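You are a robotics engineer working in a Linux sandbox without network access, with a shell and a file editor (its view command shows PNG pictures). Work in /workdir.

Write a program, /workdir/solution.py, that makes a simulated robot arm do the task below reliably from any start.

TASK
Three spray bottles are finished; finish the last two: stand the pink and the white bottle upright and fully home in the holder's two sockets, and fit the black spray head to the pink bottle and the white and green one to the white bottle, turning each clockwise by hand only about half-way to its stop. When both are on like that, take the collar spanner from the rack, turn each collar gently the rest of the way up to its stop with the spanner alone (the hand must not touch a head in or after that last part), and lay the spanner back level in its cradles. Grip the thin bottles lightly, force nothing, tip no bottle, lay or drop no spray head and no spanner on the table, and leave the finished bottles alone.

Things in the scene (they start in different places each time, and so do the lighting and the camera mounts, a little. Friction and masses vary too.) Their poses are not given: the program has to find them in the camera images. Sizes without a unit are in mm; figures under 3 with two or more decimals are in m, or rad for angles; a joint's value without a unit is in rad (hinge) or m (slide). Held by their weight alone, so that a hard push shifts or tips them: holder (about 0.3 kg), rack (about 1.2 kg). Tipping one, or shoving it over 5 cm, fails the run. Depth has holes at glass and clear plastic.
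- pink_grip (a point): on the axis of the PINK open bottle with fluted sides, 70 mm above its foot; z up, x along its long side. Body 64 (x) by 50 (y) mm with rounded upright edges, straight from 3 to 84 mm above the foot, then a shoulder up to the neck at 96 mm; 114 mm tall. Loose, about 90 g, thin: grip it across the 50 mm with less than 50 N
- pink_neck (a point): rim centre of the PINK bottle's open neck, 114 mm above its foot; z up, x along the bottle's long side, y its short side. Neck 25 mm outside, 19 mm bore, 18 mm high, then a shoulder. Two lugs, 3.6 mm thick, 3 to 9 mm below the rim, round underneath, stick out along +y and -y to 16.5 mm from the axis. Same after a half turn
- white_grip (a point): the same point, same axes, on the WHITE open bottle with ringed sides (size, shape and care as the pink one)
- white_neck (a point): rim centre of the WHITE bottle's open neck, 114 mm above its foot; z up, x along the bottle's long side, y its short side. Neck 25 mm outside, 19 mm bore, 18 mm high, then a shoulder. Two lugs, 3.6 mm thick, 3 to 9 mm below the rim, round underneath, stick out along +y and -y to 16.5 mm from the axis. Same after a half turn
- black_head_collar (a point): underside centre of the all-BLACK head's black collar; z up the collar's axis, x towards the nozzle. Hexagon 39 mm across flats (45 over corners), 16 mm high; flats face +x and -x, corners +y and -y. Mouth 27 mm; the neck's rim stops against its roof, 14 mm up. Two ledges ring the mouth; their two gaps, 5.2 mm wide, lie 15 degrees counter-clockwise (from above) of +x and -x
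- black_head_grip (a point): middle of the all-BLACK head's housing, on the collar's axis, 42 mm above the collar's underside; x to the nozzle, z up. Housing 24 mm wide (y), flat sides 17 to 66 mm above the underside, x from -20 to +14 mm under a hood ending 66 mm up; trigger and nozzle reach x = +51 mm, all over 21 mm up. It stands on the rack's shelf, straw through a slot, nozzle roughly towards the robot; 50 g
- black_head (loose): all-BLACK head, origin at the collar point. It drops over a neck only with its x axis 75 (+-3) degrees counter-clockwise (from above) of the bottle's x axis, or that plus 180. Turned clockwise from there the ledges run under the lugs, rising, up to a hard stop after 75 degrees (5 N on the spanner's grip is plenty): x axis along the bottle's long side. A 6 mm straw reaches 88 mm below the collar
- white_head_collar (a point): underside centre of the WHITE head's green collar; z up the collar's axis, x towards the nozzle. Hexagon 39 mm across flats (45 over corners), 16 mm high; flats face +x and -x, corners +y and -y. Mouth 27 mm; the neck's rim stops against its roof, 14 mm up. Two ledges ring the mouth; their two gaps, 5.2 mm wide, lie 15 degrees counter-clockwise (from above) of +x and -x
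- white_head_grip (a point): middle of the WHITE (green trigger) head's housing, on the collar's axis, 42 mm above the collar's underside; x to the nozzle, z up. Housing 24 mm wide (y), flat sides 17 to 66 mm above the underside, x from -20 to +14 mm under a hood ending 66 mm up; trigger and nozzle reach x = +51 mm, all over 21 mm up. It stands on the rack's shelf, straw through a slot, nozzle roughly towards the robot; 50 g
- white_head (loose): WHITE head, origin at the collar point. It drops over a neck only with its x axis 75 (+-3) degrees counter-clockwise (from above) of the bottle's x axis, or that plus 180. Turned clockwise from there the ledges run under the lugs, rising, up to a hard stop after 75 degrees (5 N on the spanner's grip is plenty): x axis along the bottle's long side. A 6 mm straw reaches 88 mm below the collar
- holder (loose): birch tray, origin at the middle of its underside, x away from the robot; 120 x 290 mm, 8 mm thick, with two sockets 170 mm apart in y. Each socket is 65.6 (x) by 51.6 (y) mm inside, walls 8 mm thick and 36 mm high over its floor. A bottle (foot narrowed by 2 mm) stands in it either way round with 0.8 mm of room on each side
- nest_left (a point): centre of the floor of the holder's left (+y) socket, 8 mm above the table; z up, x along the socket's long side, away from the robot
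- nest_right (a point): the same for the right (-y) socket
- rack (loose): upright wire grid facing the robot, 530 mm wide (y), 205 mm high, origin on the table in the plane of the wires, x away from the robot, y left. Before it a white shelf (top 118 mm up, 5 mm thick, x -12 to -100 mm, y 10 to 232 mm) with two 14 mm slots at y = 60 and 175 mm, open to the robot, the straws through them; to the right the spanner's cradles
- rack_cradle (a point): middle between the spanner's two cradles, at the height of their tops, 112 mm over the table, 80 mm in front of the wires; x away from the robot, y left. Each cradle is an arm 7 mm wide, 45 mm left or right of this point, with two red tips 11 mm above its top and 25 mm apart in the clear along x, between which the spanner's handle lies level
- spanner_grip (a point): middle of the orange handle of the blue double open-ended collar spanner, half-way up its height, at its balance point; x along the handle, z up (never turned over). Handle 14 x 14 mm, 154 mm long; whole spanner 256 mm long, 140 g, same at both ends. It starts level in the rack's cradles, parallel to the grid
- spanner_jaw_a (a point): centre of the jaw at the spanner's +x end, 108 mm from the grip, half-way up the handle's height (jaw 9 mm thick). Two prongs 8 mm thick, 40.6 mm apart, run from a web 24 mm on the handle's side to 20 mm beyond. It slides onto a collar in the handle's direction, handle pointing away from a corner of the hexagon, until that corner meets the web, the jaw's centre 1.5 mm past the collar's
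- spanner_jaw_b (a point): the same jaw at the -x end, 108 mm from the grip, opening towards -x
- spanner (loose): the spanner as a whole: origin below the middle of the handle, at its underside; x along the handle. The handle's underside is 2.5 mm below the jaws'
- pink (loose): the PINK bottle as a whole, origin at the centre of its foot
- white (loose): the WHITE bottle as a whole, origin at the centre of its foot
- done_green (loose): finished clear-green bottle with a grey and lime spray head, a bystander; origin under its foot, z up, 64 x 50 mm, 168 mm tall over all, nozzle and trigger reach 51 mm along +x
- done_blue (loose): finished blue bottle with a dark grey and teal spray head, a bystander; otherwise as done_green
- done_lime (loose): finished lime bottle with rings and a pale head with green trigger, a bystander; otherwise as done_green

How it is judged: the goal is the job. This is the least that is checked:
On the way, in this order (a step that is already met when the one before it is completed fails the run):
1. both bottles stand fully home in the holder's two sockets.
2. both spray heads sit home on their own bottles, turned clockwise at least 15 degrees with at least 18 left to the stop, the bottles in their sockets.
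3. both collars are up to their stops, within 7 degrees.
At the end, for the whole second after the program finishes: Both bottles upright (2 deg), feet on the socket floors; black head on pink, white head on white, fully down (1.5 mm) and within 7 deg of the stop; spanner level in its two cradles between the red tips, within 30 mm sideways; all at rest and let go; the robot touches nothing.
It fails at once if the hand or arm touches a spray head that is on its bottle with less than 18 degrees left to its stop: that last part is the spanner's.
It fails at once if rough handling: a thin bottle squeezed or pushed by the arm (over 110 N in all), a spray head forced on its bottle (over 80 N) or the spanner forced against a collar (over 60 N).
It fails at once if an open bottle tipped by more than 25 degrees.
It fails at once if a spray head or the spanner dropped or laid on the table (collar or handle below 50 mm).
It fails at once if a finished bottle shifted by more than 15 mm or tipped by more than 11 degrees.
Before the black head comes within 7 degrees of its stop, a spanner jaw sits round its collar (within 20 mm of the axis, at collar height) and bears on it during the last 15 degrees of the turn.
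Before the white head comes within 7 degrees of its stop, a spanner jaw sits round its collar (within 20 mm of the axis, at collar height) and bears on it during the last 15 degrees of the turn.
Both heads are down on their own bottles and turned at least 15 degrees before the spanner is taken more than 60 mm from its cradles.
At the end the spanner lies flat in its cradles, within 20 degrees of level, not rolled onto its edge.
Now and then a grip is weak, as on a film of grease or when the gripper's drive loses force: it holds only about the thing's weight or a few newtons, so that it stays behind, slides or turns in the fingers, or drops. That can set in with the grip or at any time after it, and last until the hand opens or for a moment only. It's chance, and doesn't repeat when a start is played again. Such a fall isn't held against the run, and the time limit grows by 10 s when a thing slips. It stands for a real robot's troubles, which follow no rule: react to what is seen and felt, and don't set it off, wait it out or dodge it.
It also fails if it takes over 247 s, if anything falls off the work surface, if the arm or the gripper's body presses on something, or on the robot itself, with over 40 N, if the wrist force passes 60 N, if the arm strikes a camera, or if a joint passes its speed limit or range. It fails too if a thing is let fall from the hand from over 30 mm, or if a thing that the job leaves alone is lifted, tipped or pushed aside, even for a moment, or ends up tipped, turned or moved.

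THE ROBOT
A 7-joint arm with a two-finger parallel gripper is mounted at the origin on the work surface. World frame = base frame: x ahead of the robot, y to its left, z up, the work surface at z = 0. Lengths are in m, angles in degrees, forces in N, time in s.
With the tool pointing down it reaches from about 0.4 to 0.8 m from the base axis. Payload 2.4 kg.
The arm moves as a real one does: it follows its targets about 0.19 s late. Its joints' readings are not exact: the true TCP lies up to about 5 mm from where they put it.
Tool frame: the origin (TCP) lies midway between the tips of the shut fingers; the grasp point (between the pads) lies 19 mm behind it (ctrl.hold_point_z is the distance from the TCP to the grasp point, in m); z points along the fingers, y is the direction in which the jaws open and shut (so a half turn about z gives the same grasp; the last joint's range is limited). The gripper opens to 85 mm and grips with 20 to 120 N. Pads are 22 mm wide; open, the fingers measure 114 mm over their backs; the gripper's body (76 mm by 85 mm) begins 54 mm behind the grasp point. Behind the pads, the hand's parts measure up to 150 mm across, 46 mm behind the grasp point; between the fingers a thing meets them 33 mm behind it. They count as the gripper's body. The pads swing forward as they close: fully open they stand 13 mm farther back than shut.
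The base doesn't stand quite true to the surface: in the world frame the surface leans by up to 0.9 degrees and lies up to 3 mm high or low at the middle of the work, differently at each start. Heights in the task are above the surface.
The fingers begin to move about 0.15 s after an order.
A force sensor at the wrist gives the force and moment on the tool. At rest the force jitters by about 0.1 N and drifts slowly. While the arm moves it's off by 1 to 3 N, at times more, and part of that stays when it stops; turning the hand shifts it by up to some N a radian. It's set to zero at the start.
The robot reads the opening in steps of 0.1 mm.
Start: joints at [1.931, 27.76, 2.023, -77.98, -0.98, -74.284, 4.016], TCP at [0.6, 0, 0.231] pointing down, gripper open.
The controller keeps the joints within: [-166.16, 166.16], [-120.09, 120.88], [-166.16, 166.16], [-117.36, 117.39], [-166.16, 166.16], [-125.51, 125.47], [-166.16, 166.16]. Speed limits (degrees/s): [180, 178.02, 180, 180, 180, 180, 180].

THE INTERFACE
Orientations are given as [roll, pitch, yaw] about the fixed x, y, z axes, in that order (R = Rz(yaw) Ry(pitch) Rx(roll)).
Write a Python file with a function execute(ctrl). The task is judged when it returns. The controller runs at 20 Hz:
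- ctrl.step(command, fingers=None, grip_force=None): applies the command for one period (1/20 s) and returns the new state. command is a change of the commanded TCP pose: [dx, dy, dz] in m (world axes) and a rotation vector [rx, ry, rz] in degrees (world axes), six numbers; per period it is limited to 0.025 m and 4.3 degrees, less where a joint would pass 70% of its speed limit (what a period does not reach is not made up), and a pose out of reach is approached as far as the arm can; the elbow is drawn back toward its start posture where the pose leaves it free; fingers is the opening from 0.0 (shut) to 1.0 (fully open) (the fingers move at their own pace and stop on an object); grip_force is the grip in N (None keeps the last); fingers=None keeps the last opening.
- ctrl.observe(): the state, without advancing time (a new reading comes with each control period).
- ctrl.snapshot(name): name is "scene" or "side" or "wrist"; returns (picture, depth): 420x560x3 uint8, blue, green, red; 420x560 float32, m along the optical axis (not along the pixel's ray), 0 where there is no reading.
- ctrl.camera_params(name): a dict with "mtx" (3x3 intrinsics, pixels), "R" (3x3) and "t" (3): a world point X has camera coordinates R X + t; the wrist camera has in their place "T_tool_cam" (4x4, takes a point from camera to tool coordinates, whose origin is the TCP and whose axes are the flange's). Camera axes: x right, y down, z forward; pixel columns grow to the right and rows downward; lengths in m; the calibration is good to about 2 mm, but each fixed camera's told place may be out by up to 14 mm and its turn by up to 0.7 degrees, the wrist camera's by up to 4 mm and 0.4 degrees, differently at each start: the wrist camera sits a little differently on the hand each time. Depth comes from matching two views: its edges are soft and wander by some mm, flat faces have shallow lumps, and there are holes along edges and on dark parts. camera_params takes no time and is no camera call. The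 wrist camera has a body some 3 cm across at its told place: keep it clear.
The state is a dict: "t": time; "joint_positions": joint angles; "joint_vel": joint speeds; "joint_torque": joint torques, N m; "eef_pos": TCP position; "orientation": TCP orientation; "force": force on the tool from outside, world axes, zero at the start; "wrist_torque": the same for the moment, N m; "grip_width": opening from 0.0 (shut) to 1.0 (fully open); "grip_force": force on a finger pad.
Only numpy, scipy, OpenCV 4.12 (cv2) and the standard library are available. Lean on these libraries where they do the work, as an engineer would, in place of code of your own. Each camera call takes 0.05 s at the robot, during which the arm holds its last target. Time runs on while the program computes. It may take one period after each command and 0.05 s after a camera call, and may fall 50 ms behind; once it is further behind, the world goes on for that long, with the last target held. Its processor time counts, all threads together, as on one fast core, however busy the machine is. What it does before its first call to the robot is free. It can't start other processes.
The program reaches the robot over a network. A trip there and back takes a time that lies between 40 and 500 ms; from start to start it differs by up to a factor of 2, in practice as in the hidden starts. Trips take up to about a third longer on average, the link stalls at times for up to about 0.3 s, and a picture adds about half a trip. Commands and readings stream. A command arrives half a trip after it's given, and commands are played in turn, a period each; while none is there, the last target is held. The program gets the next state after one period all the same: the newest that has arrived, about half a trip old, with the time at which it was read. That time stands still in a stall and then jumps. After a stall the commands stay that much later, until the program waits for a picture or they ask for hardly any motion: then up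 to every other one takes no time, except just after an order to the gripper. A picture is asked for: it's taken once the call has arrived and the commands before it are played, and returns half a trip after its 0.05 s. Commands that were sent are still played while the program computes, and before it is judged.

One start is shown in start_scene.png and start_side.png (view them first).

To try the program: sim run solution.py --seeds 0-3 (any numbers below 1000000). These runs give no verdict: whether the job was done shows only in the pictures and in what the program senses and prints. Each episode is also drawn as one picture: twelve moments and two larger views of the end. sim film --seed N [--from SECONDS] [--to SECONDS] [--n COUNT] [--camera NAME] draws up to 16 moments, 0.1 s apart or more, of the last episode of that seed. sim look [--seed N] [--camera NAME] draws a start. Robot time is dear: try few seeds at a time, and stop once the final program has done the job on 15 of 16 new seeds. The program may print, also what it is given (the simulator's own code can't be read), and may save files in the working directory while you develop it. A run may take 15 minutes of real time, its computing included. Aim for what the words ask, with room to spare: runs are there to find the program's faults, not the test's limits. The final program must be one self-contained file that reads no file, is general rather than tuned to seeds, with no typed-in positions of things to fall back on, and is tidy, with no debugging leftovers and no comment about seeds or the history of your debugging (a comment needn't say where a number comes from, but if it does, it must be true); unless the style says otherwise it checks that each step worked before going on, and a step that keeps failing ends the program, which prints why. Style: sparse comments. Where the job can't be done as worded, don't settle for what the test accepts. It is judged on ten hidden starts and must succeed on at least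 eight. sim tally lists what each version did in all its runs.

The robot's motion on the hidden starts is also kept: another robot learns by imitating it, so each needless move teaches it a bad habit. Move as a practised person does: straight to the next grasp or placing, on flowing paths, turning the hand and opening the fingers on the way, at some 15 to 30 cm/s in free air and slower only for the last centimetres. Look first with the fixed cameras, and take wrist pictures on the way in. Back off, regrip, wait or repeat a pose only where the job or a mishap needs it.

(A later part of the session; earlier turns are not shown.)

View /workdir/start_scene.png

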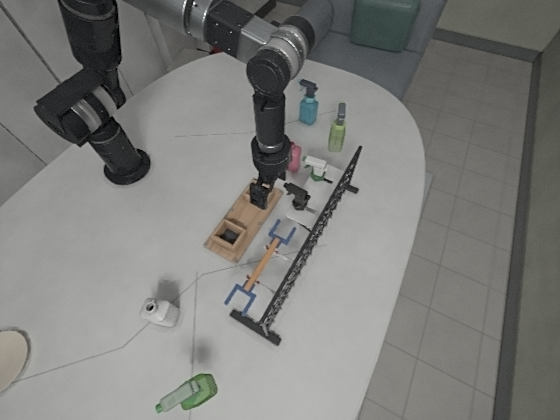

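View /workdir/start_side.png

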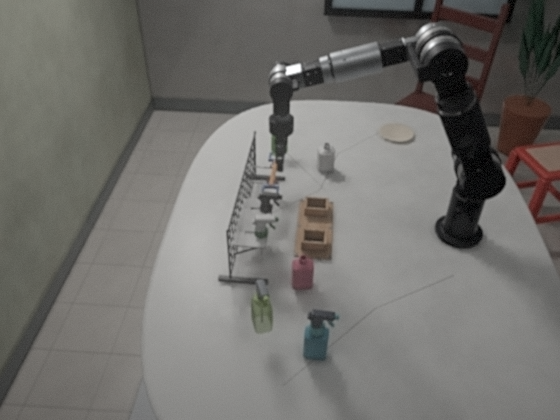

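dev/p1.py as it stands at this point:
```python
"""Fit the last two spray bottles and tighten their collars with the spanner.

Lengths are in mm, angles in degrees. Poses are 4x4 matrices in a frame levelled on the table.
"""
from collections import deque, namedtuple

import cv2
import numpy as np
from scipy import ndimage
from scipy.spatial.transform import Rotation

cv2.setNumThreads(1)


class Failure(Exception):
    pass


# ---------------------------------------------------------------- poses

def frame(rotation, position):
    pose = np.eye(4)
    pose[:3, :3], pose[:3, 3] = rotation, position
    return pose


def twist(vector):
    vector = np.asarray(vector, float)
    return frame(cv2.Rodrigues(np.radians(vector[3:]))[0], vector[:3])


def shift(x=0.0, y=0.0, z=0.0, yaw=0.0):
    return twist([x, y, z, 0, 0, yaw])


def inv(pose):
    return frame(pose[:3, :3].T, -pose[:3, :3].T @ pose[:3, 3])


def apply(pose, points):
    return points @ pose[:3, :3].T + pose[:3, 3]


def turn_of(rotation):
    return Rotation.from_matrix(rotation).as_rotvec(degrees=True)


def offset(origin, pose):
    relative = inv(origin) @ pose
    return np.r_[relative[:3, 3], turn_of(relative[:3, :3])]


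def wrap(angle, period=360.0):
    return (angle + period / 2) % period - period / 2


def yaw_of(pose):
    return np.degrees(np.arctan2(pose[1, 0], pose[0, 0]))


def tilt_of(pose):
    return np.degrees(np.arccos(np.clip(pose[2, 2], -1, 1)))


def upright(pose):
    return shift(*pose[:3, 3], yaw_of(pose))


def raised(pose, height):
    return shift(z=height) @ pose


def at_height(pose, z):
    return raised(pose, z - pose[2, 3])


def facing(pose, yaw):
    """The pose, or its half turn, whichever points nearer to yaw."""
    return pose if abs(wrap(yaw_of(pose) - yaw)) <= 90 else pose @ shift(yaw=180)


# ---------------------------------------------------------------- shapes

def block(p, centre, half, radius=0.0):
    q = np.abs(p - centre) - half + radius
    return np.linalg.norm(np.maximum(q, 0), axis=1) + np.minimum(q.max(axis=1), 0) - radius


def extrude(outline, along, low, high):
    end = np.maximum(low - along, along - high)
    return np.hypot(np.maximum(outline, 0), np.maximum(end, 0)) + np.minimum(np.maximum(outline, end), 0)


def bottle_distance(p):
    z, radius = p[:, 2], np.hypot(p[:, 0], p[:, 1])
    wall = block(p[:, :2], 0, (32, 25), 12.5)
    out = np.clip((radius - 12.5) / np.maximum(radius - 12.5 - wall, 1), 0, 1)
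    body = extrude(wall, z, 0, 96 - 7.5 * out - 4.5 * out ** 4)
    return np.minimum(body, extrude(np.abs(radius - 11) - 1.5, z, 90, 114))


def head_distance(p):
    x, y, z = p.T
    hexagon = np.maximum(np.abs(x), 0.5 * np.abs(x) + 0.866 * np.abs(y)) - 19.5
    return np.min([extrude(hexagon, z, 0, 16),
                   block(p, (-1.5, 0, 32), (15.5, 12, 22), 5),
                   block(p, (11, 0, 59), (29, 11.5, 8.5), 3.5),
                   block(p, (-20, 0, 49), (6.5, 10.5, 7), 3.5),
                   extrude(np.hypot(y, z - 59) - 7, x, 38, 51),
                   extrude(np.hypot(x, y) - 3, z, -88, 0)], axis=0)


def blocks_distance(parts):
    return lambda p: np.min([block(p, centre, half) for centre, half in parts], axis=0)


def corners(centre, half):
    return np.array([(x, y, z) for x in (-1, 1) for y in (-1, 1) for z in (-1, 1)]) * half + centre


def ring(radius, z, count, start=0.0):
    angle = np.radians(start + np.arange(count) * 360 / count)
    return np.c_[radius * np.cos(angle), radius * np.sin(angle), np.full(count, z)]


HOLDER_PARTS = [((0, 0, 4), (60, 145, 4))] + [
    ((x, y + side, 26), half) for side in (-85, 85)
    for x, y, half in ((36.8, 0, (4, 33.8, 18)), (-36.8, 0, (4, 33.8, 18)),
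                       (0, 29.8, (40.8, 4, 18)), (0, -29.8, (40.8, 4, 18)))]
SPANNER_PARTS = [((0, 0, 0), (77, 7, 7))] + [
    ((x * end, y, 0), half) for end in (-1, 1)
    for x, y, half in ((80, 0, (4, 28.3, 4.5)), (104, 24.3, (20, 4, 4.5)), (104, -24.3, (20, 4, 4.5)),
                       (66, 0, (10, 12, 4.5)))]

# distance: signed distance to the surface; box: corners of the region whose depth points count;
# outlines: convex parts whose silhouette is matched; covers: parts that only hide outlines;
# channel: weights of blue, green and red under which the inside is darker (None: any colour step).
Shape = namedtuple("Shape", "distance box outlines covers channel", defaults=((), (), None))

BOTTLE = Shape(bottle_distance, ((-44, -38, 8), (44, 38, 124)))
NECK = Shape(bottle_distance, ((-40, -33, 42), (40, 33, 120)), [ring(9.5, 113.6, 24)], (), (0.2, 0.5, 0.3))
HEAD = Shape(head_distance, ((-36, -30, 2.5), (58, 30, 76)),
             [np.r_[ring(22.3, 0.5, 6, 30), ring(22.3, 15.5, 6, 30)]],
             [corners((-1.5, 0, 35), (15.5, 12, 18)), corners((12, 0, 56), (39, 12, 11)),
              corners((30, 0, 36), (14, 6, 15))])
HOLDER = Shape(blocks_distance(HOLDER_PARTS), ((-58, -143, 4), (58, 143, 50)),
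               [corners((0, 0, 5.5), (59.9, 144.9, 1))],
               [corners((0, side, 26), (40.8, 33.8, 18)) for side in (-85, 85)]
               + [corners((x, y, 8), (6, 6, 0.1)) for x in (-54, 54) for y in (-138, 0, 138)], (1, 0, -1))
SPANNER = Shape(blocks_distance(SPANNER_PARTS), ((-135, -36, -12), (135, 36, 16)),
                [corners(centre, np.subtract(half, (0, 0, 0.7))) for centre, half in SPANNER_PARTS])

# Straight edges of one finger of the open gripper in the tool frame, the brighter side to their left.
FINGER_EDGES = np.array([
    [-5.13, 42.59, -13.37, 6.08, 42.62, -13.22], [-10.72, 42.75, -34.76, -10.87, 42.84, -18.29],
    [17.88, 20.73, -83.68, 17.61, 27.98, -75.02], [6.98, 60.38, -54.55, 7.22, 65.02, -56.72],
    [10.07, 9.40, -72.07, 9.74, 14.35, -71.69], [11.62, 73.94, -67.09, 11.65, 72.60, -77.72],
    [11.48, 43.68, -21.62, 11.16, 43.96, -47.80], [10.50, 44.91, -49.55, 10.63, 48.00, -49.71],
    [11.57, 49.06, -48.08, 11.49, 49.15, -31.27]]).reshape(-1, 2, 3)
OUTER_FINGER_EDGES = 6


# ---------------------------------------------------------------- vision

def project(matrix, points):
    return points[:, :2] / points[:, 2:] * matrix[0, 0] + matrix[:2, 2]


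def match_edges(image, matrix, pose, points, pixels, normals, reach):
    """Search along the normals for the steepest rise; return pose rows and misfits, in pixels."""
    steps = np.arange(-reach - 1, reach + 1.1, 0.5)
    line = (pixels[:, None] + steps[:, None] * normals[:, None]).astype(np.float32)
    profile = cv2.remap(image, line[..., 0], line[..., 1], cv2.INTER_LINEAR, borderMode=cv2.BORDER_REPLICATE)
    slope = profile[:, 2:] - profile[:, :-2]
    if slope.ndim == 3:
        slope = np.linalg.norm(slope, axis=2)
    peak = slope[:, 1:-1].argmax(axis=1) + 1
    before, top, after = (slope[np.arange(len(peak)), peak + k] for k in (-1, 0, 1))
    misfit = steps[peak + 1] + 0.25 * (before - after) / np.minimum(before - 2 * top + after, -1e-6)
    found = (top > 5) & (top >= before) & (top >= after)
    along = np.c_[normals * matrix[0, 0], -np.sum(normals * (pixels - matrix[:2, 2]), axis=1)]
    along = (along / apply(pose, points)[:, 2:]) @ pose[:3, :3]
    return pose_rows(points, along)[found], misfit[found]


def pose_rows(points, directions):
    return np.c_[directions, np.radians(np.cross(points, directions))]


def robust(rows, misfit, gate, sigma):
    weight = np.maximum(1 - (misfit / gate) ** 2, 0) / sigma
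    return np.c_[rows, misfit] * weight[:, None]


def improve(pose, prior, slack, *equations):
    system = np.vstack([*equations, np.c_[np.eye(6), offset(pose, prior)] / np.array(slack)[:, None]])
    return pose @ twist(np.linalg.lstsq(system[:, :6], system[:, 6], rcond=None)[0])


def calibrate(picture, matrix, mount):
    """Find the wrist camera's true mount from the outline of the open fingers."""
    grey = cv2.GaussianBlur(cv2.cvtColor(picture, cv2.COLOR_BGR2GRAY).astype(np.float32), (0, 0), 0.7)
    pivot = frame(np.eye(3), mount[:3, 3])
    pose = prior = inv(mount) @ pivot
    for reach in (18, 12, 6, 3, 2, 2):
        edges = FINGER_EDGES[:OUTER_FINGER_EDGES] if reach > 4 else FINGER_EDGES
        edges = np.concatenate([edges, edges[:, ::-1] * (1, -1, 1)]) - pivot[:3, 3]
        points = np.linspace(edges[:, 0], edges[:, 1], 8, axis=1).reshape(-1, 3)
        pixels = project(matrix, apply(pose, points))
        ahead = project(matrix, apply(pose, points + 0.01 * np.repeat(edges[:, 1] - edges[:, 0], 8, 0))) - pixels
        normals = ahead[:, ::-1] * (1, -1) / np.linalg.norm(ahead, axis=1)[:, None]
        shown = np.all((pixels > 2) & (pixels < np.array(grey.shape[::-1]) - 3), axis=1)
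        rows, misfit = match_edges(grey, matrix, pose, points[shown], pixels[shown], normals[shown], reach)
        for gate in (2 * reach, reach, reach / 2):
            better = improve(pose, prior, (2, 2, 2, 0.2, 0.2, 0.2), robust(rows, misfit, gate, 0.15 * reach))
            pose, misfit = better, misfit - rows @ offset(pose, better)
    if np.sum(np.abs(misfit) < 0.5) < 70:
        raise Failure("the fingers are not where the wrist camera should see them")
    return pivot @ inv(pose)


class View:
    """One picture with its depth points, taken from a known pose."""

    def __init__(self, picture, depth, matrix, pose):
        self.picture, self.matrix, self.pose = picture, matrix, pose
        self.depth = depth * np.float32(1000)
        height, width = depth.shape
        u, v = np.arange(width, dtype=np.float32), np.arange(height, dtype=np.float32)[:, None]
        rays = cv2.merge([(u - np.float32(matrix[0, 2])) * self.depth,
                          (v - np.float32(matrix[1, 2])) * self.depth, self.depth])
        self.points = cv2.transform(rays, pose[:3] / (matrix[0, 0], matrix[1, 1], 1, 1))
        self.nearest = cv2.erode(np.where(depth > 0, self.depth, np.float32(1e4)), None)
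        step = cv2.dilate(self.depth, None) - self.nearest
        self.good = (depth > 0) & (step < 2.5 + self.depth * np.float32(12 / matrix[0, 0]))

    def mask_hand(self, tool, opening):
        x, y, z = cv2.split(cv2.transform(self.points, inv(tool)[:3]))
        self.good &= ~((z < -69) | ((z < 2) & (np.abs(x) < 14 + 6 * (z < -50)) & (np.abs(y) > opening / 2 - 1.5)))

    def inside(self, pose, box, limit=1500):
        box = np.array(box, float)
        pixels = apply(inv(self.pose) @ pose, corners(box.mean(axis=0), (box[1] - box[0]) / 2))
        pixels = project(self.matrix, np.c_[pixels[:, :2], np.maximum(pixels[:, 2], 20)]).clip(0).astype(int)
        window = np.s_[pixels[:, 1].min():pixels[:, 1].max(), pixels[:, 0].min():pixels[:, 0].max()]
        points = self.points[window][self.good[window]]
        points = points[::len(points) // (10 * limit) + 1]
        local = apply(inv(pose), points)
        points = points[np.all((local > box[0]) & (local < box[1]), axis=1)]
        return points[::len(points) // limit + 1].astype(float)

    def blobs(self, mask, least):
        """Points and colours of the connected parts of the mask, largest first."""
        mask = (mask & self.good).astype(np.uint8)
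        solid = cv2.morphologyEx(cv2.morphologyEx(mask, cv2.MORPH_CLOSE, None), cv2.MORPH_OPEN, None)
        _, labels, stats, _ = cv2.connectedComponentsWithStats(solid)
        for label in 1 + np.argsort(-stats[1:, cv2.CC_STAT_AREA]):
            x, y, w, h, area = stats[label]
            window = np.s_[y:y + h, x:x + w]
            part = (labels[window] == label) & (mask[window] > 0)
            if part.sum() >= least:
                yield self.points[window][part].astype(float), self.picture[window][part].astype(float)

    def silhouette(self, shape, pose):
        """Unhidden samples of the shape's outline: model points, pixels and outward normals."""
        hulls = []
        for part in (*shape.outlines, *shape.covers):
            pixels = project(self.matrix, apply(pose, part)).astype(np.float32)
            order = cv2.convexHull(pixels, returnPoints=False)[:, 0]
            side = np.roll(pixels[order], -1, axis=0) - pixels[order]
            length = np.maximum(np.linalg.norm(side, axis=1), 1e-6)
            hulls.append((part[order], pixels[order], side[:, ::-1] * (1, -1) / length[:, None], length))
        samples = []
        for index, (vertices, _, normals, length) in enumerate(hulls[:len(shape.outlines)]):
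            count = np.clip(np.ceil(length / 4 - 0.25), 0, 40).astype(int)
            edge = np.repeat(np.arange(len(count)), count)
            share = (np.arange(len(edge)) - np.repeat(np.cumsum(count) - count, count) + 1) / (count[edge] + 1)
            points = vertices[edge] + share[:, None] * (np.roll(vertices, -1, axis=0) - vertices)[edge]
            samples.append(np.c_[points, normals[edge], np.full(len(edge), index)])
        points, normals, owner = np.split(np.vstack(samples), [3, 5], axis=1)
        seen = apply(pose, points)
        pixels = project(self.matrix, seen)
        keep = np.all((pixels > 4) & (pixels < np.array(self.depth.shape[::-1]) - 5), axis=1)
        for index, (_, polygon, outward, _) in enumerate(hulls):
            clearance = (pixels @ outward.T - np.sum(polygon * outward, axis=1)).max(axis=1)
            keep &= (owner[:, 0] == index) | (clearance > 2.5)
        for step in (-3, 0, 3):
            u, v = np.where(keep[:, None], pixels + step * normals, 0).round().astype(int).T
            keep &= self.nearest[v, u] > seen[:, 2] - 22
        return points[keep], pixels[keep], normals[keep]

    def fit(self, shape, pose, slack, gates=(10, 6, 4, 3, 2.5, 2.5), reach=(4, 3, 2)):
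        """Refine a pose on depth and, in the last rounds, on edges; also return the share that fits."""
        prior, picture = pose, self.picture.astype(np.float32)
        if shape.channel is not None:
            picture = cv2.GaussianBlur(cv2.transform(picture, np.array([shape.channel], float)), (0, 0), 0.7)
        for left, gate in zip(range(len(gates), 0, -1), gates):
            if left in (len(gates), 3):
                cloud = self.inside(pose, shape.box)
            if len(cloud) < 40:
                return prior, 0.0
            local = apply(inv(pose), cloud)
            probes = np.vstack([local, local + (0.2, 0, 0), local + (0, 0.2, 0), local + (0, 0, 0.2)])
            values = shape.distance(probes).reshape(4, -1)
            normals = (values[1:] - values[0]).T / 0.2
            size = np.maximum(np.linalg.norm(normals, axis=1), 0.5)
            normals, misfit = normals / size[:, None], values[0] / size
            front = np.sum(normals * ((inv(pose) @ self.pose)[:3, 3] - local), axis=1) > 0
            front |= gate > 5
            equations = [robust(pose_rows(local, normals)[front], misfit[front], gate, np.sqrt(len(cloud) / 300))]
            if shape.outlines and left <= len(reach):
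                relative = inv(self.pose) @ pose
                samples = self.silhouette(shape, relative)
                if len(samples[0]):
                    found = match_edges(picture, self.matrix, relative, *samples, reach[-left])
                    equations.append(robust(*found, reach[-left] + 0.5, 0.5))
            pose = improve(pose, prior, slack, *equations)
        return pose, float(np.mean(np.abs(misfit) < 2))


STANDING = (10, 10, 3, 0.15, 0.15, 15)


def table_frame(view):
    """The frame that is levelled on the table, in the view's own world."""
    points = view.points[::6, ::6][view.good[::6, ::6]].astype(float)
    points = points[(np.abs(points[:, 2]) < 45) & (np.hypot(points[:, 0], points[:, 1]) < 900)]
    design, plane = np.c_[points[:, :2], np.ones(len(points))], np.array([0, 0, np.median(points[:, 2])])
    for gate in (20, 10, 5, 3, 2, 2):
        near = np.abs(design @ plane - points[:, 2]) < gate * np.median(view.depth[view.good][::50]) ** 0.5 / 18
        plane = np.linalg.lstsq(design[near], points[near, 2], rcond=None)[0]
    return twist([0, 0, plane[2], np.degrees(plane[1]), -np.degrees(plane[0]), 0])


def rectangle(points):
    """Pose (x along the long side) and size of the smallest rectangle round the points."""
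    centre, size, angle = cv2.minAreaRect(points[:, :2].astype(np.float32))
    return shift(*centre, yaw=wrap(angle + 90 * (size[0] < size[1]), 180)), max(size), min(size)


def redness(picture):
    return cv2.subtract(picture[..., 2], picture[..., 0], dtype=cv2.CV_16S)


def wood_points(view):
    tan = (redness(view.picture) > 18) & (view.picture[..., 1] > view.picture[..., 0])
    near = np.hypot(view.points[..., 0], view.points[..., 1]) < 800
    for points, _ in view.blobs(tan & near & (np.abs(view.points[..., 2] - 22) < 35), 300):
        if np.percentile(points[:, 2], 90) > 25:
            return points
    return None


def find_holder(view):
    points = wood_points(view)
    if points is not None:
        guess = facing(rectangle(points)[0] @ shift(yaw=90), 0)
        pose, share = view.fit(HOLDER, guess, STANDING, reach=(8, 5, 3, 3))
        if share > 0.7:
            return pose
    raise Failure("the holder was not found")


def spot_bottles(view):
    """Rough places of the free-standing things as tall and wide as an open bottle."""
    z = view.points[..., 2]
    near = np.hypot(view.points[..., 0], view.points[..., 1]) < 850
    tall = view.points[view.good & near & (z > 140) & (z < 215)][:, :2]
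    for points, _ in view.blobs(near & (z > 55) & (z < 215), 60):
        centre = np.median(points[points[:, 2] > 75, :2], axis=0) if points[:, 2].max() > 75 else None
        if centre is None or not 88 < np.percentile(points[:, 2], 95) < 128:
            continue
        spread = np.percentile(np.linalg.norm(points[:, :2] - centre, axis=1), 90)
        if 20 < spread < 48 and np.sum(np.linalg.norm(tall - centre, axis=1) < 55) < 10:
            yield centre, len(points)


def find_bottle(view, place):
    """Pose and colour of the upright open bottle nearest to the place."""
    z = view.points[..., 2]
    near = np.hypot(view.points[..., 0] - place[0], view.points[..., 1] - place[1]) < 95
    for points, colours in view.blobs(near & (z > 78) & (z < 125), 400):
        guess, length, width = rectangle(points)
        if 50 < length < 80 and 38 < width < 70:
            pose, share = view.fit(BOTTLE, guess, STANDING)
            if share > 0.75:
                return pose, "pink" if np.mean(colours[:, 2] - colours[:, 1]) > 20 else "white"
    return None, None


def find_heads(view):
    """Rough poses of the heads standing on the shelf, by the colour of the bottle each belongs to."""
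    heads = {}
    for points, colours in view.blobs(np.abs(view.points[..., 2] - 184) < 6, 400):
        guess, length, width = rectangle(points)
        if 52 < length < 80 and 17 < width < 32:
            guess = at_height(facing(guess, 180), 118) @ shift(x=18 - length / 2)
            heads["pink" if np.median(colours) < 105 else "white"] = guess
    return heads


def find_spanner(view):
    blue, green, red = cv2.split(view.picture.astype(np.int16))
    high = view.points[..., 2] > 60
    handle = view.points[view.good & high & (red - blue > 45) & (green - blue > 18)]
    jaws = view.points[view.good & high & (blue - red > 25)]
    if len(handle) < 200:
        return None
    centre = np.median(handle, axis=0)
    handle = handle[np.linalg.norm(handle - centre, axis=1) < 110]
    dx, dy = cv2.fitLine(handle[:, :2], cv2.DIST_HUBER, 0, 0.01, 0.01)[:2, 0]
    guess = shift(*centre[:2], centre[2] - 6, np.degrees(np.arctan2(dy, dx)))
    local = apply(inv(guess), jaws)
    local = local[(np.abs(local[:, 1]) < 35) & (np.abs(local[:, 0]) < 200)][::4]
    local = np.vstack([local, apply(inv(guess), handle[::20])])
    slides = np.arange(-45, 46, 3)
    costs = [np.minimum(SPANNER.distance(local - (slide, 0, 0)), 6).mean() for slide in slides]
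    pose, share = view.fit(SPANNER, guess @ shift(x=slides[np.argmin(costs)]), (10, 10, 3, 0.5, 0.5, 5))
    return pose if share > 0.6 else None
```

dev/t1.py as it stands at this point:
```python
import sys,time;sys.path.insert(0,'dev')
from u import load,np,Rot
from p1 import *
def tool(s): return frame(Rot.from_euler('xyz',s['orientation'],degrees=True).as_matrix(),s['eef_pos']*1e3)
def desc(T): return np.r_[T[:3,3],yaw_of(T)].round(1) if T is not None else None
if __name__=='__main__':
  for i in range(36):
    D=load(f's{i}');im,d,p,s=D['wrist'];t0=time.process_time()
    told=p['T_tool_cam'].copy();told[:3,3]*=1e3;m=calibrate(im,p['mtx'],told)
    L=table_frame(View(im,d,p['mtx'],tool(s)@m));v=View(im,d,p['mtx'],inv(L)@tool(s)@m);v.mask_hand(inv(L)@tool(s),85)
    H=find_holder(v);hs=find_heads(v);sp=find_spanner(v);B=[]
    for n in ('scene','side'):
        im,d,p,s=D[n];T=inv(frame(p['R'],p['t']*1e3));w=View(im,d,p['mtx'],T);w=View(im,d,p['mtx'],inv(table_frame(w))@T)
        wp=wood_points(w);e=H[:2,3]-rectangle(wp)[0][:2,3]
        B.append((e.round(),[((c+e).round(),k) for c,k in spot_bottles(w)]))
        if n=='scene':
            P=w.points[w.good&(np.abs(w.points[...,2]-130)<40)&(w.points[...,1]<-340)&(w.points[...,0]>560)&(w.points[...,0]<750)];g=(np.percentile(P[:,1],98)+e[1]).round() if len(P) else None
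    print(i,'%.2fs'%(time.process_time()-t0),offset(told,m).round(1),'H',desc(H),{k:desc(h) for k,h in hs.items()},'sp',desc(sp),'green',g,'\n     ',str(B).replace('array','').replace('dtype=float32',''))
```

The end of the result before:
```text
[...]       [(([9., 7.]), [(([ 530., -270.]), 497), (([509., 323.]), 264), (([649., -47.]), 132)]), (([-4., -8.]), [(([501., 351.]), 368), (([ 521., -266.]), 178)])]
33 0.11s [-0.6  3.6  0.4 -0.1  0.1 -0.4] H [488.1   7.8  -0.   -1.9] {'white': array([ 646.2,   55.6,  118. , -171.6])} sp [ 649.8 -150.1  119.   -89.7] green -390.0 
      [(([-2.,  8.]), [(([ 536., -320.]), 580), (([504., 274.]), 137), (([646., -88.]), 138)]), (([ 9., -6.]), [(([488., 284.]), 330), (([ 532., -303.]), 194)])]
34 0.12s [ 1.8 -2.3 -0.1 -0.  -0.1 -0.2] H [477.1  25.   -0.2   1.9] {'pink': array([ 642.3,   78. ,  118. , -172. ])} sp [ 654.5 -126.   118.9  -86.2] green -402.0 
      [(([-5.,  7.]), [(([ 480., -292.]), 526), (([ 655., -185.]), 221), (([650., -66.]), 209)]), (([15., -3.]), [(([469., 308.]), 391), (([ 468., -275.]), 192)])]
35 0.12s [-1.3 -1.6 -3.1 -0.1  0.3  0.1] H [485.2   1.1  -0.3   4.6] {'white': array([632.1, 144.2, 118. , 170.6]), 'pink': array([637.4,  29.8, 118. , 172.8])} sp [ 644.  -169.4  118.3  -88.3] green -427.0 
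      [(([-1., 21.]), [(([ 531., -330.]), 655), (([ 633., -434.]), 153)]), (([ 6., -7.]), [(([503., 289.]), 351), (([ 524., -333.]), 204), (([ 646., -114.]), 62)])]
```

```bash
cd /workdir; python3 - <<'E'
s=open('dev/p1.py').read()
a=s.index('def spot_bottles');b=s.index('def find_bottle')
s=s[:a]+'''def spot_bottles(view, rack):
    """Rough places of the free-standing things as tall and wide as an open bottle, with their support."""
    points = view.points[view.good & (view.points[..., 2] > 60) & (view.points[..., 2] < 215)]
    points = points[np.abs(np.hypot(points[:, 0], points[:, 1]) - 600) < 280]
    x, y, _ = apply(inv(rack), points).T
    points = points[(np.abs(x - 40) > 85) | (np.abs(y - 130) > 290)]
    tall, low = points[points[:, 2] > 140], points[points[:, 2] < 125]
    density = np.histogram2d(low[:, 0], low[:, 1], 180, [(-900, 900)] * 2)[0]
    density = ndimage.gaussian_filter(density, 1.5)
    for cell in np.argwhere((density == ndimage.maximum_filter(density, 9)) & (density > 1.5)):
        centre = cell * 10 - 895.0
        part = low[np.linalg.norm(low[:, :2] - centre, axis=1) < 50]
        top = part[part[:, 2] > 82]
        if len(top) > 25 and np.sum(np.linalg.norm(tall[:, :2] - centre, axis=1) < 55) < 8:
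            yield top[:, :2].mean(axis=0), len(top)


'''+s[b:]
open('dev/p1.py','w').write(s)
s=open('dev/t1.py').read()
s=s.replace("e=H[:2,3]-rectangle(wp)[0][:2,3]","g0=shift(*np.median(wp,0)[:2],yaw=yaw_of(H));g1,sh=w.fit(HOLDER._replace(outlines=()),g0,(30,30,1,.1,.1,.5),(25,20,14,10,8,6));e=H[:2,3]-g1[:2,3]")
s=s.replace("spot_bottles(w)","spot_bottles(w,shift(*-e)@facing(sp,90)@shift(yaw=-90))").replace("""offset(told,m).round(1),'H',desc(H),{k:desc(h) for k,h in hs.items()},'sp',desc(sp),'green',g,'\\n     ',""","")
open('dev/t1.py','w').write(s)
E
OMP_NUM_THREADS=1 python3 dev/t1.py
cat > dev/t2.py <<'E'
import sys,time;sys.path.insert(0,'dev')
from t1 import *
np.set_printoptions(precision=2,suppress=True)
for c in ('c2','c3'):
    shots=load(c)[1];im,d,p,s=shots[0][1];told=p['T_tool_cam'].copy();told[:3,3]*=1e3;m=calibrate(im,p['mtx'],told);K=p['mtx']
    L=table_frame(View(im,d,K,tool(s)@m));H=None;B={};HD={}
    for tag,(im,d,p,s),a in shots:
        v=View(im,d,K,inv(L)@tool(s)@m);v.mask_hand(inv(L)@tool(s),85*s['grip_width']);t0=time.process_time()
        H0=find_holder(v) if H is None else H0
        H,sh=v.fit(HOLDER,H0,STANDING);o=f'{tag:22s} H {offset(H0,H)[[0,1,2,5]]} {sh:.2f} {time.process_time()-t0:.3f}'
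        for y in (300,-300):
            b,col=find_bottle(v,(490,y))
            if b is not None:
                n,_=v.fit(NECK,b,STANDING,(3,3,2.5,2.5),(3,2,2));o+=f'\n        {col} {np.r_[b[:3,3],yaw_of(b)]} neck {offset(b,n)[[0,1,2,5]]}'
        for k,h in find_heads(v).items():
            g,sh=v.fit(HEAD._replace(outlines=()),h,STANDING);g2,_=v.fit(HEAD,h,STANDING);o+=f'\n        head {k} {np.r_[g[:3,3],yaw_of(g)]} {sh:.2f} guess {offset(g,h)[[0,1,2,5]]} edges {offset(g,g2)[[0,1,2,5]]}'
        if tag in('start','span','headR','p[0.56, 0, 0.25]'): sp=find_spanner(v);o+=f'\n        spanner {np.r_[sp[:3,3],yaw_of(sp)]}'
        print(o)
E
OMP_NUM_THREADS=1 python3 dev/t2.py
```

```text
0 0.17s [(([-3., 15.]), [(([ 496., -313.]), 484)]), (([ 3., -5.]), [(([460., 287.]), 226), (([ 501., -315.]), 96)])]
1 0.15s [(([-16.,  40.]), [(([511., 322.]), 122), (([ 528., -257.]), 513), (([ 631., -394.]), 161)]), (([ 6., -4.]), [(([516., 293.]), 231), (([ 537., -283.]), 100)])]
2 0.15s [(([-2.,  1.]), [(([ 471., -267.]), 394), (([490., 316.]), 108), (([ 641., -398.]), 118)]), (([-25., -18.]), [(([ 474., -267.]), 86), (([483., 314.]), 192)])]
3 0.15s [(([-7., 13.]), [(([466., 348.]), 72), (([ 530., -293.]), 424), (([ 651., -404.]), 123)]), (([  1., -33.]), [(([466., 314.]), 249), (([ 530., -328.]), 84)])]
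4 0.15s [(([ 4., 25.]), [(([ 494., -290.]), 461), (([506., 355.]), 188)]), (([ -3., -13.]), [(([ 492., -316.]), 118), (([507., 336.]), 217)])]
5 0.15s [(([-6., 16.]), [(([509., 295.]), 63), (([ 511., -273.]), 410)]), (([ -5., -26.]), [(([494., 280.]), 180), (([ 509., -289.]), 84)])]
6 0.15s [(([-10.,  20.]), [(([510., 298.]), 73), (([ 517., -290.]), 506)]), (([ -3., -19.]), [(([ 512., -308.]), 98), (([508., 281.]), 205)])]
7 0.16s [(([-0., 24.]), [(([ 441., -285.]), 481)]), (([ -9., -29.]), [(([ 448., -323.]), 94), (([471., 271.]), 214)])]
8 0.14s [(([-30.,  51.]), [(([ 434., -298.]), 446), (([515., 314.]), 196)]), (([ 8., 10.]), [(([ 438., -335.]), 64), (([524., 293.]), 168)])]
9 0.16s [(([-0., 17.]), [(([478., 340.]), 175), (([ 527., -256.]), 470)]), (([ -6., -14.]), [(([476., 333.]), 171), (([ 532., -267.]), 77)])]
10 0.15s [(([-12.,   1.]), [(([478., 332.]), 145), (([ 489., -321.]), 481), (([ 618., -426.]), 152)]), (([ -0., -21.]), [(([475., 335.]), 245), (([ 488., -328.]), 76)])]
11 0.15s [(([ 4., 46.]), [(([ 478., -270.]), 427), (([524., 314.]), 169), (([ 614., -357.]), 129)]), (([-22.,  -1.]), [(([ 478., -292.]), 125), (([524., 295.]), 240)])]
12 0.14s [(([-8., 62.]), [(([ 448., -217.]), 377), (([506., 388.]), 178)]), (([-12.,  -1.]), [(([ 458., -262.]), 104), (([505., 348.]), 232)])]
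13 0.15s [(([-4., 29.]), [(([476., 342.]), 161), (([ 512., -243.]), 376)]), (([9., 3.]), [(([476., 334.]), 235), (([ 515., -259.]), 110)])]
14 0.14s [(([-4.,  4.]), [(([487., 335.]), 153), (([ 505., -344.]), 538)]), (([-17.,   9.]), [(([491., 343.]), 213), (([ 513., -343.]), 118)])]
15 0.14s [(([-4., 28.]), [(([492., 359.]), 78), (([ 514., -262.]), 484)]), (([ 9., -5.]), [(([483., 348.]), 190), (([ 515., -284.]), 120)])]
16 0.14s [(([-11.,  19.]), [(([ 455., -297.]), 440), (([527., 310.]), 186)]), (([-17.,   6.]), [(([ 459., -318.]), 110), (([525., 300.]), 229)])]
17 0.14s [(([-12.,   9.]), [(([ 534., -277.]), 419)]), (([1., 5.]), [(([469., 313.]), 204), (([ 533., -277.]), 77)])]
18 0.15s [(([-14.,  22.]), [(([479., 344.]), 62), (([ 529., -322.]), 509)]), (([ -4., -14.]), [(([466., 323.]), 225), (([ 535., -336.]), 66)])]
19 0.15s [(([6., 6.]), [(([ 520., -300.]), 482)]), (([-23., -18.]), [(([460., 268.]), 197), (([ 521., -313.]), 79)])]
20 0.15s [(([-10.,  35.]), [(([497., 334.]), 122), (([ 508., -278.]), 458)]), (([-18.,   1.]), [(([491., 319.]), 217), (([ 509., -297.]), 77)])]
21 0.15s [(([-6., 31.]), [(([ 467., -291.]), 427), (([493., 332.]), 133)]), (([13., -2.]), [(([ 464., -315.]), 97), (([490., 323.]), 220)])]
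22 0.15s [(([ 6., 16.]), [(([490., 301.]), 123), (([ 506., -301.]), 441)]), (([ 5., -7.]), [(([485., 292.]), 153), (([ 507., -306.]), 127)])]
23 0.16s [(([ 0., 26.]), [(([471., 343.]), 86), (([ 532., -328.]), 554)]), (([-2., -1.]), [(([457., 326.]), 163), (([ 538., -343.]), 96)])]
24 0.16s [(([-4.,  6.]), [(([ 447., -286.]), 434), (([508., 307.]), 120)]), (([-11.,   4.]), [(([ 446., -294.]), 82), (([506., 301.]), 175)])]
25 0.14s [(([-3., 16.]), [(([ 487., -294.]), 419), (([495., 285.]), 97)]), (([ 10., -14.]), [(([ 487., -302.]), 69), (([489., 287.]), 186)])]
26 0.15s [(([-6., 12.]), [(([480., 348.]), 110), (([ 535., -324.]), 509)]), (([-10.,  -0.]), [(([473., 345.]), 248), (([ 539., -335.]), 70)])]
27 0.16s [(([-14.,  15.]), [(([501., 344.]), 182), (([ 517., -284.]), 430)]), (([16., -7.]), [(([506., 337.]), 241), (([ 519., -301.]), 74)])]
28 0.14s [(([-8., 30.]), [(([ 446., -251.]), 463)]), (([  3., -27.]), [(([ 449., -300.]), 82), (([469., 281.]), 197)])]
29 0.14s [(([-18.,  44.]), [(([ 517., -241.]), 397), (([524., 318.]), 196), (([ 625., -413.]), 150)]), (([11., -7.]), [(([ 513., -260.]), 101), (([528., 303.]), 221)])]
30 0.16s [(([-12.,  26.]), [(([ 482., -319.]), 507)]), (([-14.,  -0.]), [(([468., 317.]), 180), (([ 491., -341.]), 92)])]
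31 0.15s [(([-1., 15.]), [(([ 509., -262.]), 390), (([521., 307.]), 149), (([ 641., -407.]), 152)]), (([ 5., 10.]), [(([ 509., -264.]), 112), (([522., 315.]), 204)])]
32 0.15s [(([ 3., 32.]), [(([501., 351.]), 160), (([ 522., -245.]), 416)]), (([-2., -4.]), [(([503., 351.]), 227), (([ 523., -265.]), 79)])]
33 0.14s [(([-5., 39.]), [(([496., 304.]), 94), (([ 530., -289.]), 486)]), (([ 8., -6.]), [(([487., 282.]), 185), (([ 533., -306.]), 98)])]
34 0.15s [(([-13.,  64.]), [(([ 468., -235.]), 427), (([ 608., -355.]), 136)]), (([13., -7.]), [(([ 465., -282.]), 108), (([466., 302.]), 235)])]
35 0.15s [(([-10.,  45.]), [(([513., 303.]), 118), (([ 520., -306.]), 550), (([ 623., -415.]), 183)]), (([ 5., -2.]), [(([502., 291.]), 195), (([ 522., -331.]), 89)])]
start                  H [ 0.05 -0.01  0.08  0.  ] 0.98 0.060
        white [ 472.44 -274.96   -0.15   13.99] neck [ 0.09 -0.21  0.13 -0.06]
        head white [ 648.01   81.99  117.7  -178.33] 0.97 guess [-0.57  1.31  0.3  -1.3 ] edges [-0.26  0.12 -0.03 -0.18]
        spanner [ 643.94 -117.7   119.01   87.16]
yaw0                   H [0.16 0.23 0.07 0.  ] 0.98 0.029
yaw-45                 H [ 0.59  0.35 -0.02  0.03] 0.97 0.030
yaw-90                 H [0.39 0.66 0.2  0.06] 0.98 0.030
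yaw-135                H [ 0.46  0.63 -0.1   0.01] 0.98 0.031
yaw-90                 H [0.59 0.83 0.12 0.06] 0.98 0.030
yaw0                   H [0.33 0.29 0.12 0.03] 0.97 0.029
yaw45                  H [0.77 0.03 0.24 0.04] 0.98 0.027
yaw90                  H [ 1.03  0.12  0.16 -0.06] 0.98 0.029
yaw135                 H [1.15 0.26 0.15 0.02] 0.98 0.028
        head white [ 649.1    81.94  118.07 -178.22] 0.92 guess [ 6.23 -0.47 -0.06  0.46] edges [-0.33  0.02  0.11  0.13]
p[0.49, 0, 0.12]       H [ 0.27 -0.16  0.26 -0.  ] 0.99 0.030
p[0.49, 0, 0.32]       H [0.79 0.53 0.06 0.07] 0.96 0.028
        white [ 473.27 -274.52    0.     13.86] neck [-0.01 -0.21  0.19  0.14]
p[0.49, 0.12, 0.22]    H [ 0.48  0.08 -0.2   0.05] 0.98 0.030
        pink [480.86 309.7   -1.13  19.2 ] neck [-0.12 -0.06  0.24 -0.52]
p[0.49, -0.12, 0.22]   H [0.49 0.43 0.72 0.01] 0.98 0.030
        white [ 472.9  -274.53    0.45   13.42] neck [0.01 0.07 0.14 0.47]
p[0.4, 0, 0.22]        H [0.31 0.33 0.09 0.05] 0.98 0.030
p[0.56, 0, 0.25]       H [ 0.17  0.16 -0.07  0.05] 0.97 0.029
        white [ 472.66 -275.13   -0.25   13.18] neck [-0.05  0.12  0.22 -0.06]
        head white [ 648.     82.01  117.46 -178.54] 0.98 guess [-0.7   0.84  0.54 -0.39] edges [-0.12  0.16 -0.02  0.24]
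        spanner [ 644.14 -117.91  119.05   87.17]
pitch15                H [-0.12  0.67  0.05  0.03] 0.98 0.032
roll15                 H [0.89 0.82 0.4  0.03] 0.97 0.031
        pink [481.09 310.61  -0.02  19.27] neck [ 0.23 -0.01  0.15  0.12]
botL_moving            H [ 0.34  4.23 -0.04  0.16] 0.98 0.029
        pink [480.45 313.37  -2.07  19.21] neck [ 0.04  0.16  0.01 -0.35]
botL                   H [ 0.88 -0.36 -0.27  0.05] 0.97 0.032
        pink [481.28 308.75  -1.24  19.71] neck [-0.06 -0.04 -0.   -0.26]
headL                  H [ 0.35 -0.64 -0.31  0.04] 0.97 0.030
        head white [ 648.53   81.05  117.06 -178.25] 0.98 guess [-0.62 -0.87  0.94  1.07] edges [-0.5   0.17  0.    0.24]
        head pink [652.48 196.12 117.15 166.2 ] 0.98 guess [-0.88 -0.09  0.85  0.41] edges [ 0.56 -0.86  0.06  0.43]
headR                  H [ 0.01 -0.22 -0.11  0.07] 0.96 0.027
        pink [480.36 309.42  -0.65  19.32] neck [-0.21  0.01  0.43 -0.07]
        head pink [652.33 196.85 117.6  167.78] 0.98 guess [-1.15  0.25  0.4  -1.11] edges [-0.45 -0.28  0.02  0.09]
        head white [ 648.19   81.96  117.39 -178.44] 0.98 guess [-0.68  0.48  0.61 -1.31] edges [ 1.01 -0.72  0.08  0.13]
        spanner [ 644.09 -117.95  118.66   87.26]
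span                   H [0.46 0.2  0.28 0.02] 0.98 0.031
        spanner [ 644.1  -117.75  119.66   87.2 ]
botR                   H [ 0.22  0.84  0.65 -0.07] 0.97 0.028
        white [ 472.56 -273.32    0.17   12.66] neck [-0.04 -0.05 -0.03  0.68]
spR                    H [ 0.5   0.86  0.25 -0.07] 0.98 0.031
        white [ 473.13 -274.18    0.01   14.06] neck [-0.04 -0.21  0.12  0.14]
spL                    H [ 0.87  0.4  -0.16  0.09] 0.97 0.031
        pink [481.07 309.89  -1.1   18.91] neck [ 0.03 -0.05  0.06  0.29]
start                  H [ 0.03 -0.01  0.03  0.02] 0.98 0.067
        head pink [641.7   63.26 117.49 178.58] 0.99 guess [-0.79  0.68  0.5   0.49] edges [-0.9  -0.44  0.03  0.  ]
        spanner [ 635.14 -135.3   118.78   87.87]
yaw0                   H [-0.09 -0.24  0.02 -0.14] 0.98 0.031
yaw-45                 H [ 0.45 -0.31 -0.1  -0.09] 0.98 0.033
yaw-90                 H [ 0.22 -0.3   0.02 -0.11] 0.98 0.032
yaw-135                H [ 0.03 -0.53 -0.14 -0.14] 0.98 0.033
yaw-90                 H [ 0.51 -0.16  0.01 -0.11] 0.98 0.031
yaw0                   H [ 0.06 -0.23  0.04 -0.11] 0.99 0.030
yaw45                  H [ 0.23 -0.47  0.1  -0.12] 0.98 0.028
yaw90                  H [ 0.19 -0.69  0.11 -0.12] 0.98 0.030
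yaw135                 H [ 0.21 -0.9   0.1  -0.12] 0.98 0.029
        head pink [642.16  63.16 117.35 178.85] 0.93 guess [ 3.82 -2.    0.65  3.11] edges [-0.44  0.07  0.17  0.04]
p[0.49, 0, 0.12]       H [-0.01 -0.73 -0.   -0.17] 0.99 0.030
p[0.49, 0, 0.32]       H [ 0.62  0.15  0.16 -0.11] 0.96 0.029
        pink [ 530.59 -303.01   -0.01  -12.51] neck [-0.07 -0.07  0.03  0.37]
p[0.49, 0.12, 0.22]    H [-0.17 -0.35 -0.31 -0.08] 0.98 0.031
        white [457.11 342.16  -1.42  19.78] neck [ 0.09  0.05  0.03 -0.04]
p[0.49, -0.12, 0.22]   H [ 0.71 -0.18  0.74 -0.1 ] 0.98 0.031
        pink [ 530.43 -303.54    0.48  -12.41] neck [ 0.13 -0.05  0.27  0.14]
p[0.4, 0, 0.22]        H [-0.11 -0.38  0.05 -0.1 ] 0.98 0.029
p[0.56, 0, 0.25]       H [ 0.08 -0.06 -0.16 -0.09] 0.97 0.029
        head pink [641.57  63.61 117.36 178.46] 0.98 guess [-0.66  1.46  0.64  0.22] edges [-0.5  -1.6   0.15  1.03]
        spanner [ 635.27 -135.29  118.85   87.84]
pitch15                H [-0.3   0.07 -0.2  -0.14] 0.98 0.031
roll15                 H [ 0.54  0.29  0.33 -0.11] 0.98 0.029
botL_moving            H [-0.72 -0.08 -0.61 -0.27] 0.98 0.030
        white [456.93 342.08  -2.16  19.11] neck [ 0.01 -0.02  0.02 -0.27]
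botL                   H [-0.36 -0.54 -0.81 -0.09] 0.98 0.031
        white [456.72 341.63  -2.02  19.08] neck [-0.03  0.02  0.02 -0.11]
headL                  H [-0.18 -0.62 -0.65 -0.11] 0.96 0.029
        head pink [641.72  62.97 116.64 178.76] 0.98 guess [-0.57 -1.87  1.36 -0.53] edges [-0.38  0.03 -0.02  0.15]
        head white [ 644.76  178.07  116.58 -169.21] 0.97 guess [-0.71  0.1   1.43 -0.35] edges [ 0.36 -1.1   0.08  1.08]
headR                  H [-0.12  0.3  -0.29 -0.11] 0.97 0.027
        head white [ 644.77  178.57  117.23 -168.85] 0.96 guess [-0.59  1.43  0.77  0.61] edges [-0.03  0.07 -0.04  0.07]
        head pink [641.66  64.   117.11 179.29] 0.98 guess [-0.93  0.41  0.89 -1.47] edges [ 0.42 -0.01  0.01 -0.98]
        spanner [ 635.12 -136.25  118.58   88.03]
span                   H [ 0.3  -0.23  0.59 -0.15] 0.98 0.031
        spanner [ 635.31 -136.4   119.73   87.87]
botR                   H [ 0.65 -0.32  1.07 -0.14] 0.97 0.028
        pink [ 530.51 -303.23    0.57  -11.57] neck [ 0.05 -0.25  0.05  0.2 ]
spR                    H [-0.03 -0.02  0.22 -0.23] 0.98 0.032
        pink [ 530.32 -303.33   -0.2   -12.7 ] neck [-0.01 -0.03  0.43 -0.42]
spL                    H [ 0.16 -0.37 -0.33 -0.05] 0.97 0.029
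        white [457.71 342.27  -1.75  21.09] neck [-0.2   0.36  0.1  -0.64]
```

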